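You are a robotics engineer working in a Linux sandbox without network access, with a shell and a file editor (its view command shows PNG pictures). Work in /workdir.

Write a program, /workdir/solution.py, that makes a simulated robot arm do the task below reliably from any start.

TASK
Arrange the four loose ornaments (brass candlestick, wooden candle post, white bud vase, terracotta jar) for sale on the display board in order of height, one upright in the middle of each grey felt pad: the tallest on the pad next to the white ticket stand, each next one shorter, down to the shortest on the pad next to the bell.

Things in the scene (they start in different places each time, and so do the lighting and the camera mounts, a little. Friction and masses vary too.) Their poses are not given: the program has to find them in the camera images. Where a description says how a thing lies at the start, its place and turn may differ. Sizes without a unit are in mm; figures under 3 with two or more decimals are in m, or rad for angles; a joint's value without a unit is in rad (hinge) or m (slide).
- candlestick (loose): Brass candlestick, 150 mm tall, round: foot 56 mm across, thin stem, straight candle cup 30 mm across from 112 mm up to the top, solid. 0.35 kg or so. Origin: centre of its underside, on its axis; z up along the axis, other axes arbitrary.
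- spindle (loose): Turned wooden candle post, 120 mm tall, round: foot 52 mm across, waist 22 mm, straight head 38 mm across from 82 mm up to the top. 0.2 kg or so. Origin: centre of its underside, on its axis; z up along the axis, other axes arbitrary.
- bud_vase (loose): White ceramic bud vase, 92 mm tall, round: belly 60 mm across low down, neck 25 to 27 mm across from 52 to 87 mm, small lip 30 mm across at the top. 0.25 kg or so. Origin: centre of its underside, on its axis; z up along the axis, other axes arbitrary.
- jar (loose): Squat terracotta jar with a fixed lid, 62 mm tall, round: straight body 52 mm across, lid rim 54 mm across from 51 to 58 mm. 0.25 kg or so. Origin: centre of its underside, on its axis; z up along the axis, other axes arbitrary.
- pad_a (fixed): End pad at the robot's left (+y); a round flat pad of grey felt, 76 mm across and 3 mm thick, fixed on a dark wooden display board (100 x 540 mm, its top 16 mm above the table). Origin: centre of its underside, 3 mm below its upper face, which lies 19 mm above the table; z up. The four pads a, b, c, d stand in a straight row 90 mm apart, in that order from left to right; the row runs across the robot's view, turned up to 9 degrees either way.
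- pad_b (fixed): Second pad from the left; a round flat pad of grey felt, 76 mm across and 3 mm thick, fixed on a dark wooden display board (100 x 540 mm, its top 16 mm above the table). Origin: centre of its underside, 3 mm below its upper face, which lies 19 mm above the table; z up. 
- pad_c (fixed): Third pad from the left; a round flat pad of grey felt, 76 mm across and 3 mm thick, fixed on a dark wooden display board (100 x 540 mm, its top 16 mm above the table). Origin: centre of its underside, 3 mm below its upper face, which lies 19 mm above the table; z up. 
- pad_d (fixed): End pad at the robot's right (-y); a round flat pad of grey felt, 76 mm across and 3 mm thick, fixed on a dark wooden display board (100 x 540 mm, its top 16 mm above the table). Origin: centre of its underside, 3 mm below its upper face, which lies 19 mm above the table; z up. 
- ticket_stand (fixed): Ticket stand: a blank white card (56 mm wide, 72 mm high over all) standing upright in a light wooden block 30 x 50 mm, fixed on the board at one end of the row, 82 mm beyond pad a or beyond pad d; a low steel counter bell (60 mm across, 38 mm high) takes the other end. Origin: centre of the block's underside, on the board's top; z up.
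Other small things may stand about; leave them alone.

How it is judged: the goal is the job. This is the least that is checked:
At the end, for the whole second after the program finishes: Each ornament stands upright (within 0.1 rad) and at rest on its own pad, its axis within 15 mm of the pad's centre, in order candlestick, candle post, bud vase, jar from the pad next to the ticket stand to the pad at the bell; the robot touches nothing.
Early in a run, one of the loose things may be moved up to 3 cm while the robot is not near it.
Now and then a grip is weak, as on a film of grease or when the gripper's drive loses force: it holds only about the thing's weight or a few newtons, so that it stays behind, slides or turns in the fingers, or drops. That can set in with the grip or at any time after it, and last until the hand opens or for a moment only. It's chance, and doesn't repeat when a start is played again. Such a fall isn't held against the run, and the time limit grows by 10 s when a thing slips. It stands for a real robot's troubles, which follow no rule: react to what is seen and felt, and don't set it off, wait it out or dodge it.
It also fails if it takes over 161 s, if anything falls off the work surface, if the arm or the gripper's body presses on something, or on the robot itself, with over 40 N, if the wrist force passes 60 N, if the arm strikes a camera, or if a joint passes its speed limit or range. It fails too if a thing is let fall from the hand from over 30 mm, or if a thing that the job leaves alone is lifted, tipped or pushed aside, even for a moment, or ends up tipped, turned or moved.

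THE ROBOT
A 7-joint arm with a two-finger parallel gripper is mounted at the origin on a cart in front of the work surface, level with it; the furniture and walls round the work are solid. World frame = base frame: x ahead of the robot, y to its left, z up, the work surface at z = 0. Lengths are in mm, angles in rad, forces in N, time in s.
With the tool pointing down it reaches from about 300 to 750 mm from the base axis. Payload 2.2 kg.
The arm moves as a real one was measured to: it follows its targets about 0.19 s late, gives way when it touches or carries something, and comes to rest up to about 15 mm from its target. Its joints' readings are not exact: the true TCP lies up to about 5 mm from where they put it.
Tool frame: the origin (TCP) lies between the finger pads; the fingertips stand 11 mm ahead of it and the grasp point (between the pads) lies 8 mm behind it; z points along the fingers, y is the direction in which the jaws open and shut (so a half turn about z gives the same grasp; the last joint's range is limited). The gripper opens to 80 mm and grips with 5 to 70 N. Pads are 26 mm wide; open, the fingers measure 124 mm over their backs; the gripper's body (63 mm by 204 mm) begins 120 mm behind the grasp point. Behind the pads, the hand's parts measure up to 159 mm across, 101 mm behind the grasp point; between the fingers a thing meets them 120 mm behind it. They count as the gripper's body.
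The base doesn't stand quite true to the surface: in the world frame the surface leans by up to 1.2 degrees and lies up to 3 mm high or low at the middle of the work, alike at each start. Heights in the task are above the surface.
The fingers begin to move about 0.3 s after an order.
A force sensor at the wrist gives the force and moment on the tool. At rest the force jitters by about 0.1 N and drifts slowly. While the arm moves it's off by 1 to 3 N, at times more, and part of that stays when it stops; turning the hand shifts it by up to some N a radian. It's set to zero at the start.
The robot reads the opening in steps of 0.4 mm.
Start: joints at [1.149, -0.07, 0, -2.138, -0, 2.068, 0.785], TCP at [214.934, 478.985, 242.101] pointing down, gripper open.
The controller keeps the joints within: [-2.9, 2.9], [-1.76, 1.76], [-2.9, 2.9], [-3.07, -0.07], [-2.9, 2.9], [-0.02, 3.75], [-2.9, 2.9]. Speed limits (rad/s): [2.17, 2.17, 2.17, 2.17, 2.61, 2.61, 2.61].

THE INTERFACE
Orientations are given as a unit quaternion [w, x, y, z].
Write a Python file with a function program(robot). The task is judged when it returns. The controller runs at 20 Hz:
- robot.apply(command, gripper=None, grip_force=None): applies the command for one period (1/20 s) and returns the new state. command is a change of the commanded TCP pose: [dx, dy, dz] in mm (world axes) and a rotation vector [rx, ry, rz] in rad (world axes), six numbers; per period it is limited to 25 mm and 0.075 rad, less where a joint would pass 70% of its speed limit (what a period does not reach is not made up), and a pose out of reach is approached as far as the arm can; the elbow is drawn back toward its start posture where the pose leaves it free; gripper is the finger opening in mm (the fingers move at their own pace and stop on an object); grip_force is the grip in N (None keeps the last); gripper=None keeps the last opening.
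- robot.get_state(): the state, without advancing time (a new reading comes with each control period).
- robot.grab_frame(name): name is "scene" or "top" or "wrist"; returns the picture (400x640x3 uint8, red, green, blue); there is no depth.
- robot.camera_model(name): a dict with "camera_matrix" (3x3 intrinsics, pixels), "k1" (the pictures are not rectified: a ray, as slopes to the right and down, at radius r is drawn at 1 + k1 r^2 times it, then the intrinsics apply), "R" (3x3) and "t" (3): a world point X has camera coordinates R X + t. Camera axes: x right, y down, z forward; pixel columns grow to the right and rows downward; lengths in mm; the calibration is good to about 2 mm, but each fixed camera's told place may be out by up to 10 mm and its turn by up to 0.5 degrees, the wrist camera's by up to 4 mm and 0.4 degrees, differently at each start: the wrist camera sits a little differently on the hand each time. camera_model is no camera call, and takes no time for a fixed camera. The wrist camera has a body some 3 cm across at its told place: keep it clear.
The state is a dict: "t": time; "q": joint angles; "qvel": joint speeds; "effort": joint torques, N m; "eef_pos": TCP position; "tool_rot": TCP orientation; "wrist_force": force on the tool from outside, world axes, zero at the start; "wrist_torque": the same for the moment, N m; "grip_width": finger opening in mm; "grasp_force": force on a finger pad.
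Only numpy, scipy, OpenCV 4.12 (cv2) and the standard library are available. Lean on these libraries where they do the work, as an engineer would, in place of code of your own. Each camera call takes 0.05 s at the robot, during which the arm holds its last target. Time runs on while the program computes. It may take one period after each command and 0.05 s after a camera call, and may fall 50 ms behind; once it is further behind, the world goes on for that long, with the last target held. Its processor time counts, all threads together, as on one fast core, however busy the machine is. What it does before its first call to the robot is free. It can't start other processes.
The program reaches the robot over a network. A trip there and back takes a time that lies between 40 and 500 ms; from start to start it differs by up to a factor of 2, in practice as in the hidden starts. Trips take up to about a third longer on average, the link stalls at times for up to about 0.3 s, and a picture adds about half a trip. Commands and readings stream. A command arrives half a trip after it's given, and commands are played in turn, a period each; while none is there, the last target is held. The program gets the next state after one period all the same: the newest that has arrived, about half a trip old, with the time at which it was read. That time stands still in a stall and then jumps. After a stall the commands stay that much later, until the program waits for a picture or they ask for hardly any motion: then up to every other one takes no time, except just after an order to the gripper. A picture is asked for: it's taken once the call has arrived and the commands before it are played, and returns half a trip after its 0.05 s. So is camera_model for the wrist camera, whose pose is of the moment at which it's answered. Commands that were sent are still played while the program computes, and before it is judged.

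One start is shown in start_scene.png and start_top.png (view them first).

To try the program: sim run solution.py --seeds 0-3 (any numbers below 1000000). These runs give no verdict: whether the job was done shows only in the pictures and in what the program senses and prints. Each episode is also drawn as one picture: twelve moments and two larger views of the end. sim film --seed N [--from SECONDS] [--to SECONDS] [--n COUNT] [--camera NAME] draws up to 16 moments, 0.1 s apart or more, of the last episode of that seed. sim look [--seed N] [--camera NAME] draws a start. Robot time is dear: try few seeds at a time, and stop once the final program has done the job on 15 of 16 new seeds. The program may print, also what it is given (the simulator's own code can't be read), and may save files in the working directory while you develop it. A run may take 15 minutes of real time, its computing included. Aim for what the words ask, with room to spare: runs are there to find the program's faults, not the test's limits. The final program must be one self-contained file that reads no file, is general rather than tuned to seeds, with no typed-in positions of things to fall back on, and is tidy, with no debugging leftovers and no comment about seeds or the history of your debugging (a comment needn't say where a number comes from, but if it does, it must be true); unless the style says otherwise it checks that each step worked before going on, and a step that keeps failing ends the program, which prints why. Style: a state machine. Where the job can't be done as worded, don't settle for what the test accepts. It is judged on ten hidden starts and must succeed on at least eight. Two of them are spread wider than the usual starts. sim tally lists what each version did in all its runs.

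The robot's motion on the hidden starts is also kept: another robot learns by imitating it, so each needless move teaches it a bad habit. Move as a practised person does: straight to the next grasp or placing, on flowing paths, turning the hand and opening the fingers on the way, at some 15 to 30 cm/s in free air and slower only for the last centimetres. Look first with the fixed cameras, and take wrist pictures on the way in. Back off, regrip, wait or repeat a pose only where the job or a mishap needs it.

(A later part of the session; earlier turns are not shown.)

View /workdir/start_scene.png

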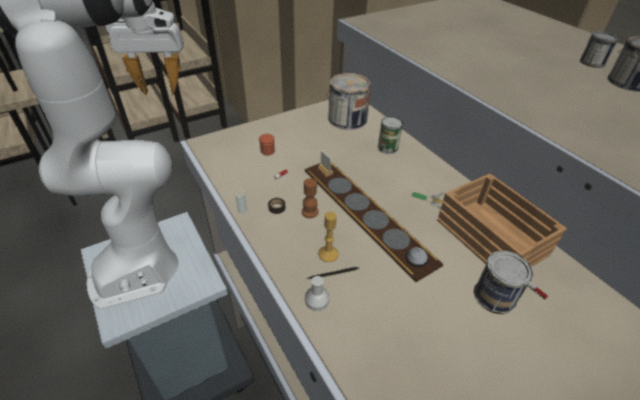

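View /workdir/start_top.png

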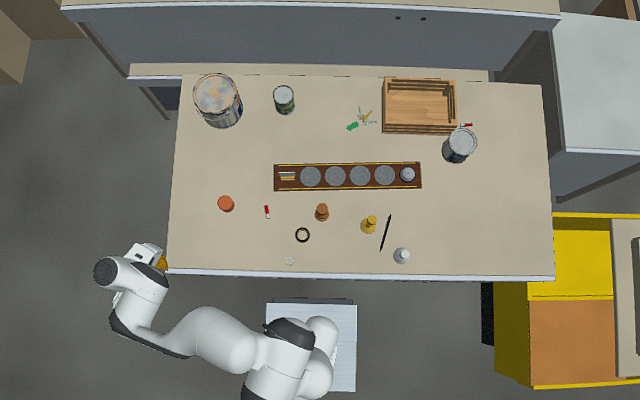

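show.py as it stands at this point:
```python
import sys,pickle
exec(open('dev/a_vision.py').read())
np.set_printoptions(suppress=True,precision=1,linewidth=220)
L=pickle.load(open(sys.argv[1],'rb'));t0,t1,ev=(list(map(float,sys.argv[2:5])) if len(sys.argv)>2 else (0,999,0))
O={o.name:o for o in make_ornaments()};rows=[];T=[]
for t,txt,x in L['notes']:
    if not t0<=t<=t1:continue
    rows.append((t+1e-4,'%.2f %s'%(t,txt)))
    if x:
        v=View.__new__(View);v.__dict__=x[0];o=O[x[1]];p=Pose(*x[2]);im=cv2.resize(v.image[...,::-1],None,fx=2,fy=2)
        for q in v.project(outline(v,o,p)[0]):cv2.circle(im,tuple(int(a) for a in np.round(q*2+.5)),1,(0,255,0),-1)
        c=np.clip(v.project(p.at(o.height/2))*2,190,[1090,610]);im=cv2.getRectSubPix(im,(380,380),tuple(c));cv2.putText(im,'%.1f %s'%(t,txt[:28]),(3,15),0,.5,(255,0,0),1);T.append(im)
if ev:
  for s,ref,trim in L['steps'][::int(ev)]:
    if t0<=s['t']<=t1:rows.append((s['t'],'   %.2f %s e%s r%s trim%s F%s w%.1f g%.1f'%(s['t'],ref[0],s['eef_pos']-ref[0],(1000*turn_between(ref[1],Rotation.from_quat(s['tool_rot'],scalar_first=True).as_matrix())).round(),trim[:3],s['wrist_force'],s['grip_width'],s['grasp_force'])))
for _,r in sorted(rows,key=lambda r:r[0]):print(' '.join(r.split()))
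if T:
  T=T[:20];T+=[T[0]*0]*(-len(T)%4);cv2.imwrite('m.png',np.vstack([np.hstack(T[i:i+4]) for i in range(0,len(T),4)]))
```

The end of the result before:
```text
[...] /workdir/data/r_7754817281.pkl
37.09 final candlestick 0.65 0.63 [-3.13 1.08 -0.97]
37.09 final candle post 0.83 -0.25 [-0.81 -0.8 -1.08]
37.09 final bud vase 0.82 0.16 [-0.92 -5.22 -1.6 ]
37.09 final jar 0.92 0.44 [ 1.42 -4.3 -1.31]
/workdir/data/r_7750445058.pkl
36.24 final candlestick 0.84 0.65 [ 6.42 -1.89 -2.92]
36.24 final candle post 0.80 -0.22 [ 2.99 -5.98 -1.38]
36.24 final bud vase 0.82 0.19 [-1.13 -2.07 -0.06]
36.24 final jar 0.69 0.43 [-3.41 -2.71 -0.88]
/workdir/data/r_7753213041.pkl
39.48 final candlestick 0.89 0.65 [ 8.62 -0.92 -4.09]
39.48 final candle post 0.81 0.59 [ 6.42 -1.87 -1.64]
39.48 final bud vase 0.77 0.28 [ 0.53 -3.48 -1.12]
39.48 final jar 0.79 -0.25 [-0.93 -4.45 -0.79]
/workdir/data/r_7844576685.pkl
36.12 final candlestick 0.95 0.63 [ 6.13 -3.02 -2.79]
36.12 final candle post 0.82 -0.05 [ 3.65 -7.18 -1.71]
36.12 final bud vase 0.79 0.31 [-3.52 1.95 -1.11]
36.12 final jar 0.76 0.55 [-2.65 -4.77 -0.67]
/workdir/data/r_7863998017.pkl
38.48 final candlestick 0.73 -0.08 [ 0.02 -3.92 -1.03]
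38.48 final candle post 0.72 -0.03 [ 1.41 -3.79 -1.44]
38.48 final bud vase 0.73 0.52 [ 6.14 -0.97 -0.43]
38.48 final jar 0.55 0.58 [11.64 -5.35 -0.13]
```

```bash
cd /workdir; cat > summ.py <<'E'
import sys,pickle,re,numpy as np,cv2
from scipy.spatial.transform import Rotation
np.set_printoptions(suppress=True,precision=1,linewidth=220);T=[]
for f in re.findall(r'/workdir/data.*pkl',open('out.txt').read()):
    L=pickle.load(open(f,'rb'));S=L['steps'];t=np.array([s[0]['t'] for s in S]);print(f)
    st=[(a,b[3:]) for a,b,_ in L['notes'] if b[:2]=='==']
    for i,(a,b) in enumerate(st[:-2]):
        if b.startswith('carry'):
            k=np.flatnonzero((t>a+.1)&(t<st[i+2][0]));g=np.array([S[j][0]['grasp_force'] for j in k]);w=np.array([S[j][0]['grip_width'] for j in k]);z=np.array([S[j][0]['eef_pos'][2] for j in k])
            ld=[x for u,x,_ in L['notes'] if u>a and x[:4]=='load'][:1];tr=[x for u,x,_ in L['notes'] if u<a and x.startswith('track '+b[6:])][-1]
            print('  %-12s'%b[6:],np.diff([x[0] for x in st[i-2:i+4]]),'g%.0f w%.1f-%.1f lift %.0f'%(g.min(),w.min(),w.max(),z.max()-z[0]),re.findall(r'\d\.\d\d',tr)[:2],re.sub(r'Pose|base=|axis=|[() ]','',ld[0][5:]) if ld else '')
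    im=np.full((520,600,3),255,'u1');P=np.array([s[0]['eef_pos'] for s in S])
    for j in range(1,len(P)):
        c=(0,0,255) if S[j][0]['grasp_force']>3 else (255,0,0)
        for fn in(lambda p:(int(300-p[1]*.6),int(430-p[0]*.6)),lambda p:(int(300-p[1]*.6),int(450-p[2]*.6))):cv2.line(im,fn(P[j-1]),fn(P[j]),c,1)
    tt=np.arange(0,t[-1],.1);v=np.linalg.norm(np.diff([np.interp(tt,t,p) for p in P.T]),axis=0)*10
    cv2.polylines(im,[np.c_[tt[1:]*14,515-v/5].astype('i4')],0,(0,0,0));T.append(im)
T+=[T[0]*0]*(-len(T)%3);cv2.imwrite('m2.png',np.vstack([np.hstack(T[i:i+3]) for i in range(0,len(T),3)]))
E
python3 summ.py; python3 show.py data/r_7863998017.pkl 22 28.5 2;  python3 show.py data/r_7863998017.pkl >/dev/null
```

View /workdir/m2.png

View /workdir/m.png

```text
/workdir/data/r_7747480223.pkl
  candlestick  [2.  2.1 1.5 1.5 0.7] g45 w27.0-27.0 lift 76 ['0.86', '0.99'] 0.9400[-0.85,0.,122.59],[-0.,-0.,-1.][-3.31,0.4,124.65],[-0.01,-0.01,-1.]
  bud vase     [2.1 2.1 2.4 1.5 0.8] g45 w23.4-23.4 lift 81 ['0.86', '0.70'] 0.9300[1.25,0.,69.23],[-0.02,-0.,-1.][-4.66,0.02,74.33],[-0.01,-0.,-1.]
  jar          [2.3 2.2 2.1 1.2 0.7] g45 w49.6-49.6 lift 76 ['0.94', '0.92'] 1.0000[-3.86,0.,40.32],[0.03,-0.,-1.][-4.33,0.,39.12],[0.03,-0.,-1.]
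  candle post  [1.7 2.2 1.9 1.5 0.7] g45 w34.9-34.9 lift 79 ['0.88', '0.92'] 1.0000[-1.51,0.,93.13],[-0.01,-0.,-1.][-3.15,-0.54,93.19],[-0.01,0.,-1.]
/workdir/data/r_7754817281.pkl
  candlestick  [2.1 2.2 1.8 1.5 0.8] g45 w27.0-27.0 lift 76 ['0.90', '0.99'] 0.9100[-0.65,0.,124.54],[-0.,-0.,-1.][-2.81,0.23,126.23],[-0.01,-0.,-1.]
  candle post  [2.5 2.6 2.8 1.5 0.9] g45 w34.9-34.9 lift 84 ['0.93', '0.86'] 0.8300[0.98,0.,94.28],[-0.01,-0.,-1.][-2.9,0.04,93.71],[-0.,0.,-1.]
  jar          [1.6 2.2 1.4 1.5 0.8] g45 w49.6-49.6 lift 88 ['0.96', '0.98'] 1.0000[-2.,-0.,38.88],[0.02,-0.,-1.][-3.33,0.06,37.38],[0.03,-0.,-1.]
  bud vase     [1.8 2.3 1.6 2.1 1. ] g45 w23.8-23.8 lift 81 ['0.83', '0.77'] 0.9600[-1.49,0.,69.36],[-0.01,-0.,-1.][-0.52,0.21,70.65],[-0.05,-0.,-1.]
/workdir/data/r_7750445058.pkl
  bud vase     [2.2 2.1 1.5 1.5 0.8] g46 w23.8-23.8 lift 80 ['0.85', '0.76'] 0.9600[-0.53,0.,66.76],[-0.02,-0.,-1.][0.51,-0.24,68.54],[-0.04,-0.,-1.]
  jar          [1.8 2.4 2.2 1.5 0.7] g45 w49.2-49.6 lift 80 ['0.95', '0.96'] 1.0000[-1.27,0.,40.22],[0.02,-0.,-1.][-2.73,-0.12,38.68],[0.04,0.,-1.]
  candlestick  [1.8 2.2 2.2 1.3 0.7] g45 w27.0-27.0 lift 76 ['0.93', '0.99'] 0.9900[2.15,0.,124.63],[-0.02,-0.,-1.][-1.92,0.5,126.9],[-0.02,-0.01,-1.]
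  candle post  [2.2 2.1 2.7 1.5 0.8] g45 w34.9-34.9 lift 82 ['0.94', '0.95'] 0.9700[-1.72,0.,93.98],[0.,-0.,-1.][-0.3,1.43,93.35],[-0.,-0.02,-1.]
/workdir/data/r_7753213041.pkl
  candlestick  [2.6 2.5 1.7 1.4 0.9] g45 w27.0-27.0 lift 75 ['0.90', '0.98'] 0.9700[-2.69,0.,122.59],[0.,-0.,-1.][-1.88,-2.26,125.16],[0.01,0.01,-1.]
  jar          [1.8 2.6 2.4 1.5 1. ] g45 w49.6-49.6 lift 69 ['0.94', '0.96'] 0.9700[-1.2,0.,38.95],[0.01,-0.,-1.][-2.92,-0.05,37.9],[0.03,-0.,-1.]
  candle post  [2.2 2.4 2.2 1.5 0.9] g45 w34.9-34.9 lift 80 ['0.93', '0.88'] 1.0000[-0.36,0.,93.21],[-0.01,-0.,-1.][-4.66,0.91,97.34],[-0.02,-0.01,-1.]
  bud vase     [2.  2.4 2.  1.9 1.1] g45 w23.8-23.8 lift 78 ['0.85', '0.80'] 0.9600[-1.97,-0.,69.],[0.,-0.,-1.][-6.64,-0.71,73.49],[-0.,0.,-1.]
/workdir/data/r_7844576685.pkl
  bud vase     [2.1 2.2 1.7 1.4 0.7] g45 w23.4-23.4 lift 78 ['0.76', '0.76'] 0.9400[-0.1,0.,69.35],[-0.01,-0.,-1.][-0.38,0.19,72.19],[-0.04,-0.,-1.]
  jar          [1.9 1.9 2.5 1.6 0.7] g45 w49.6-49.6 lift 154 ['0.95', '0.98'] 1.0000[-1.12,0.,38.74],[0.02,-0.,-1.][-1.95,-0.04,37.33],[0.03,-0.,-1.]
  candlestick  [1.8 2.  2.2 1.3 0.7] g45 w27.0-27.0 lift 78 ['0.95', '0.99'] 0.9100[2.,0.,124.19],[-0.02,-0.,-1.][-1.15,1.36,123.73],[-0.03,-0.01,-1.]
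  candle post  [2.1 2.3 2.4 1.4 1. ] g45 w34.9-34.9 lift 77 ['0.89', '0.97'] 1.0000[-0.45,0.,95.01],[-0.,-0.,-1.][-1.2,0.83,95.22],[-0.01,-0.01,-1.]
/workdir/data/r_7863998017.pkl
  bud vase     [1.3 2.4 3.2 1.7 0.9] g45 w23.4-23.4 lift 94 ['0.89', '0.77'] 0.9300[-0.66,0.,68.76],[-0.,-0.,-1.][-5.27,-0.48,73.8],[-0.01,-0.,-1.]
  candlestick  [1.5 2.5 1.5 1.9 1.2] g45 w27.0-27.0 lift 79 ['0.89', '0.82'] 0.9600[-1.05,0.,125.74],[0.01,-0.,-1.][-2.59,-1.,125.04],[-0.01,0.,-1.]
  jar          [1.8 2.4 2.5 0.4 1.1] g21 w47.6-49.6 lift 106 ['0.95', '1.00'] 1.0000[-1.77,0.,39.68],[0.03,-0.,-1.][-6.22,-0.22,41.26],[0.08,0.,-1.]
  candle post  [1.7 2.5 2.1 1.6 0.9] g45 w33.7-33.7 lift 76 ['0.92', '0.93'] 0.9800[-0.54,0.,95.51],[-0.,-0.,-1.][-2.51,-1.16,94.16],[-0.01,0.01,-1.]
22.08 [494.2 195.5 38.4] e[-1.5 -1.7 45.1] r[ 2. -6. -3.] trim[ 4.6 -2.7 1. ] F[ 0. -0. 0.4] w80.2 g0.0
22.18 [494.2 195.5 38.4] e[-0.2 -1.9 31.2] r[ 2. -5. -3.] trim[ 4.7 -2.5 1. ] F[ 0.1 -0.3 0.5] w80.2 g0.0
22.29 [494.2 195.5 38.4] e[-0.3 -2.3 16.8] r[ 1. -1. -3.] trim[ 4.7 -2.3 1. ] F[-0.4 -0. -0.7] w80.2 g0.0
22.39 [494.2 195.5 38.4] e[-1.5 -2.8 6.1] r[-0. 4. -2.] trim[ 4.8 -2.1 1. ] F[ 0.3 -0.5 -1.5] w80.2 g0.0
22.47 [494.2 195.5 38.4] e[-2.4 -3. 1.2] r[-1. 8. -2.] trim[ 5. -1.7 0.9] F[ 0.3 0.2 -1. ] w80.2 g0.0
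22.58 [494.2 195.5 38.4] e[-3.2 -3. -1.2] r[-2. 10. -1.] trim[ 5.4 -1.3 1. ] F[-0.2 -0.3 -0.5] w80.2 g0.0
22.69 [494.2 195.5 38.4] e[-2.9 -2.3 -0.9] r[-2. 9. -0.] trim[ 5.8 -0.9 1.1] F[ 0.1 0.3 -0.4] w80.2 g0.0
22.78 [494.2 195.5 38.4] e[-2.3 -1.5 -0.5] r[-2. 7. 0.] trim[ 6.2 -0.6 1.3] F[ 0.4 -0.2 0. ] w80.2 g0.0
22.88 [494.2 195.5 38.4] e[-1.7 -0.7 -0.2] r[-1. 4. 0.] trim[ 6.5 -0.3 1.3] F[-0. 0.2 0.1] w80.2 g0.0
22.98 [494.2 195.5 38.4] e[-0.9 0. 0.1] r[-1. 1. 1.] trim[ 6.8 -0.2 1.4] F[-0.1 0. 0.3] w75.4 g0.0
23.09 [494.2 195.5 38.4] e[-0.2 0.5 0.4] r[-0. -1. 1.] trim[ 6.9 -0.2 1.3] F[ 0. -0.5 0.1] w65.1 g0.0
23.19 [494.2 195.5 38.4] e[0.3 0.5 0.5] r[ 0. -3. 1.] trim[ 6.9 -0.3 1.3] F[0.1 0.5 0.3] w55.2 g0.9
23.29 [494.2 195.5 38.4] e[0.6 0.6 0.7] r[-0. -4. 1.] trim[ 7. -0.3 1.3] F[-0.3 0.2 0.3] w49.6 g45.0
23.29 == carry jar
23.38 [494.2 195.5 42.9] e[ 0.6 0.6 -3.9] r[-0. -4. 1.] trim[ 6.9 -0.4 1.2] F[-0.4 -0. 0.3] w49.6 g45.0
23.49 [494.2 195.5 54.2] e[ 0.6 0.6 -15.1] r[-1. -4. 1.] trim[ 6.8 -0.4 1.1] F[-0.4 0.1 0.4] w49.6 g45.0
23.58 [494.2 195.5 73.7] e[ 0.6 0.6 -34.7] r[-1. -4. 1.] trim[ 6.8 -0.5 1. ] F[-0.4 0.1 0.8] w49.6 g45.0
23.67 [494.2 195.5 96. ] e[ 0.6 0.7 -56.9] r[-1. -4. 1.] trim[ 6.7 -0.6 1. ] F[-0.6 0. 0.1] w49.6 g45.0
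23.79 [494.8 193.7 111.4] e[ 0.7 2.2 -71.9] r[-1. -5. 1.] trim[ 6.6 -0.7 0.9] F[-0.2 -0.2 -3.3] w49.6 g45.0
23.88 [498.4 183.5 123. ] e[ -1. 12.2 -79.6] r[-1. -8. -1.] trim[ 6.3 -0.8 0.9] F[-0.2 -0.1 -4.1] w49.6 g45.0
23.99 [505.5 163.6 132.2] e[ -5.9 31.7 -74.9] r[-3. -6. -2.] trim[ 6. -0.8 0.9] F[ 0.5 -0. -4.6] w49.6 g45.0
24.09 [514.4 138.5 138.1] e[-12.4 56.8 -60.3] r[-5. -9. -3.] trim[ 5.7 -0.8 1. ] F[ 1.2 -0.4 -3. ] w49.6 g45.0
24.19 [523.5 112.5 141.6] e[-19.3 80.2 -43.1] r[ -7. -14. -7.] trim[ 5.4 -0.7 1. ] F[-0.2 0.8 -1.6] w49.6 g45.0
24.28 [532.7 86.5 143.5] e[-26.3 98.4 -30. ] r[ -9. -17. -10.] trim[ 4.8 -0.6 1.1] F[-0.1 0.7 -1.6] w49.6 g45.0
24.38 [542. 60.3 144.4] e[-30.8 107.2 -19.8] r[-12. -20. -9.] trim[ 4.4 -0.5 1.3] F[-0.1 1.2 -0.8] w49.6 g45.0
24.48 [551.2 34.2 144.6] e[-32.4 107.7 -13.8] r[-15. -22. -10.] trim[ 4.2 -0.5 1.5] F[ 0.2 0.5 -3. ] w49.6 g45.0
24.59 [560.8 8.2 144.6] e[-32.9 101.5 -10.7] r[-19. -21. -11.] trim[ 4.1 -0.5 1.6] F[ 1.2 -0.3 -1.5] w49.6 g45.0
24.68 [570.9 -17.6 144.6] e[-37.2 102.7 -8.4] r[-20. -20. -12.] trim[ 4. -0.5 1.7] F[-0.1 0.4 -3.6] w49.6 g45.0
24.79 [581.6 -43.2 144.6] e[-39.9 96.2 -4.8] r[-19. -20. -12.] trim[ 4. -0.5 1.8] F[-2. -0.9 -2.4] w49.6 g45.0
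24.88 [593.2 -68.4 144.6] e[-44.9 99.9 -2.8] r[-19. -21. -12.] trim[ 4. -0.5 1.8] F[ 0.3 -0.5 -2.7] w49.6 g45.0
24.98 [605.9 -93. 144.6] e[-49.2 99.4 -1.7] r[-18. -22. -12.] trim[ 4. -0.4 1.9] F[ 0.9 -0.7 -2.4] w49.6 g45.0
25.07 [ 620.8 -116.3 144.6] e[-54.8 98. -1.3] r[-18. -22. -12.] trim[ 4.1 -0.4 1.9] F[ 0.5 0.9 -2.6] w47.6 g45.1
25.19 [ 638.1 -136.1 144.6] e[-60.4 88.8 -1.7] r[-18. -20. -12.] trim[ 4.1 -0.4 1.9] F[ 0.9 0.6 -1.6] w47.6 g45.0
25.28 [ 658. -149.4 144.2] e[-70.4 79.7 -1.3] r[-18. -19. -12.] trim[ 4.2 -0.4 1.9] F[ 0.2 -0.8 -1.8] w47.6 g45.0
25.39 [ 675.7 -159.9 140.9] e[-74.9 64.2 2.3] r[-18. -18. -12.] trim[ 4.3 -0.3 1.9] F[ 0. -1.4 -3.1] w47.6 g45.0
25.48 [ 685.5 -165.6 134.5] e[-73.2 51.1 9.2] r[-18. -18. -13.] trim[ 4.3 -0.3 2. ] F[-0.1 -0.9 -1.6] w47.6 g45.0
25.59 [ 687.9 -167.1 124.5] e[-57.1 29.4 20. ] r[-18. -16. -14.] trim[ 4.4 -0.3 2. ] F[-0.9 -2.7 -3.3] w47.6 g45.0
25.69 [ 687.9 -167.1 110. ] e[-39.1 14.3 34.4] r[-20. -15. -15.] trim[ 4.5 -0.2 2. ] F[ 0.2 -1.3 -2. ] w47.6 g45.0
25.79 [ 687.9 -167.1 102.1] e[-22. 4. 39.] r[-23. -15. -14.] trim[4.6 0. 2. ] F[ 1.4 -0.7 -1. ] w47.6 g45.0
25.79 == set_down jar
26.21 load 1.00 0 0 Pose(base=([-1.77, 0. , 39.68]), axis=([ 0.03, -0. , -1. ])) Pose(base=([-6.22, -0.22, 41.26]), axis=([ 0.08, 0. , -1. ]))
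26.21 board None
26.21 == set_down jar
26.53 load 1.00 0 0 Pose(base=([-6.22, -0.22, 41.26]), axis=([ 0.08, 0. , -1. ])) Pose(base=([-6.15, -0.23, 40.81]), axis=([ 0.09, 0.01, -1. ]))
26.53 board Board(centre=([679.59, -32.33, 19.54]), angle=(0.0036029273098341454))
26.64 [ 685.9 -167.2 94.7] e[-1.8 0.3 2.3] r[-16. 20. -8.] trim[4.9 0.1 2. ] F[ 0.3 -0.1 -2.5] w47.6 g45.0
26.74 [ 683.3 -167.3 82.6] e[ 0.8 0.5 14.4] r[-14. 48. -8.] trim[5.4 0.1 2. ] F[ 0.2 -0.3 -2.5] w47.6 g45.0
26.84 [ 682.6 -167.4 74. ] e[ 1.5 0.6 23. ] r[-11. 72. -8.] trim[6. 0.1 2. ] F[-0.3 -0.4 -2.3] w47.6 g45.0
26.94 [ 682.6 -167.4 68.8] e[ 2.2 0.8 27.6] r[-8. 82. -7.] trim[6.4 0. 2. ] F[ 0. -0.2 -2.1] w47.6 g45.0
27.03 [ 682.6 -167.4 65.6] e[ 5.4 0.3 26.4] r[-6. 70. -5.] trim[ 6.6 -0. 2. ] F[ 0.5 -0.1 -1.1] w47.6 g45.0
27.14 [ 682.6 -167.4 63.2] e[ 7.7 -1.3 17.2] r[-3. 44. -3.] trim[ 6.1 -0. 2. ] F[ 1.4 0.5 -2.5] w47.6 g45.0
27.23 [ 682.6 -167.4 60.7] e[ 6.4 -2.4 9. ] r[-0. 31. -2.] trim[5.4 0.2 2. ] F[-0.3 -1.2 -2.9] w47.6 g45.0
27.32 [ 682.6 -167.4 58.3] e[ 7.6 -2.5 9.8] r[ 3. 18. -1.] trim[4.4 0.4 2. ] F[-2.6 0.1 5.7] w47.6 g45.0
27.32 == release jar
27.44 [ 682.6 -167.4 68.1] e[ 6.4 -2.5 0.3] r[ 4. 10. -1.] trim[3.5 0.8 2. ] F[-0.7 0.1 5.2] w47.6 g45.0
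27.54 [ 682.6 -167.4 68.1] e[ 6.2 -2.3 0.3] r[ 4. 2. -2.] trim[2.5 1.1 2. ] F[-0.7 0. 6.4] w47.6 g45.0
27.64 [ 682.6 -167.4 68.1] e[ 5.8 -2.1 0.5] r[ 3. -7. -2.] trim[1.6 1.5 2. ] F[ 0. -0.5 6.5] w47.6 g45.0
27.72 [ 682.6 -167.4 68.1] e[ 4.5 -2. 1.2] r[ 2. -9. -3.] trim[0.8 1.8 2. ] F[ 0.4 -1.4 1.4] w47.6 g45.0
27.82 [ 682.6 -167.4 68.1] e[ 3.4 -1.5 1.3] r[ 3. -11. -3.] trim[0.1 2.1 2. ] F[ 1.1 -1.4 1.9] w47.6 g45.0
28.23 released 0.95 Pose(base=([ 686.44, -168.89, 23.43]), axis=([0.01, 0.01, 1. ]))
28.23 board Board(centre=([679.98, -31.69, 20.2 ]), angle=(0.006199585118958379))
28.23 == choose jar
28.23 == approach candle post
28.28 [ 682.4 -167.4 70.2] e[ 0.1 4.5 -5.3] r[11. -3. 2.] trim[-0.3 2.1 2.1] F[ 0.2 -0.3 0.2] w77.8 g0.0
28.38 [ 681.8 -167.3 76.7] e[ 0.7 4.3 -11.8] r[11. -3. 1.] trim[-0.5 1.7 2.4] F[ 0.4 -0.2 0.2] w77.8 g0.0
28.48 [ 680.5 -167.2 91.7] e[ 1.9 4. -26.8] r[11. -3. 1.] trim[-0.5 1.1 2.9] F[ 0.4 -0.4 0.2] w77.8 g0.0
```

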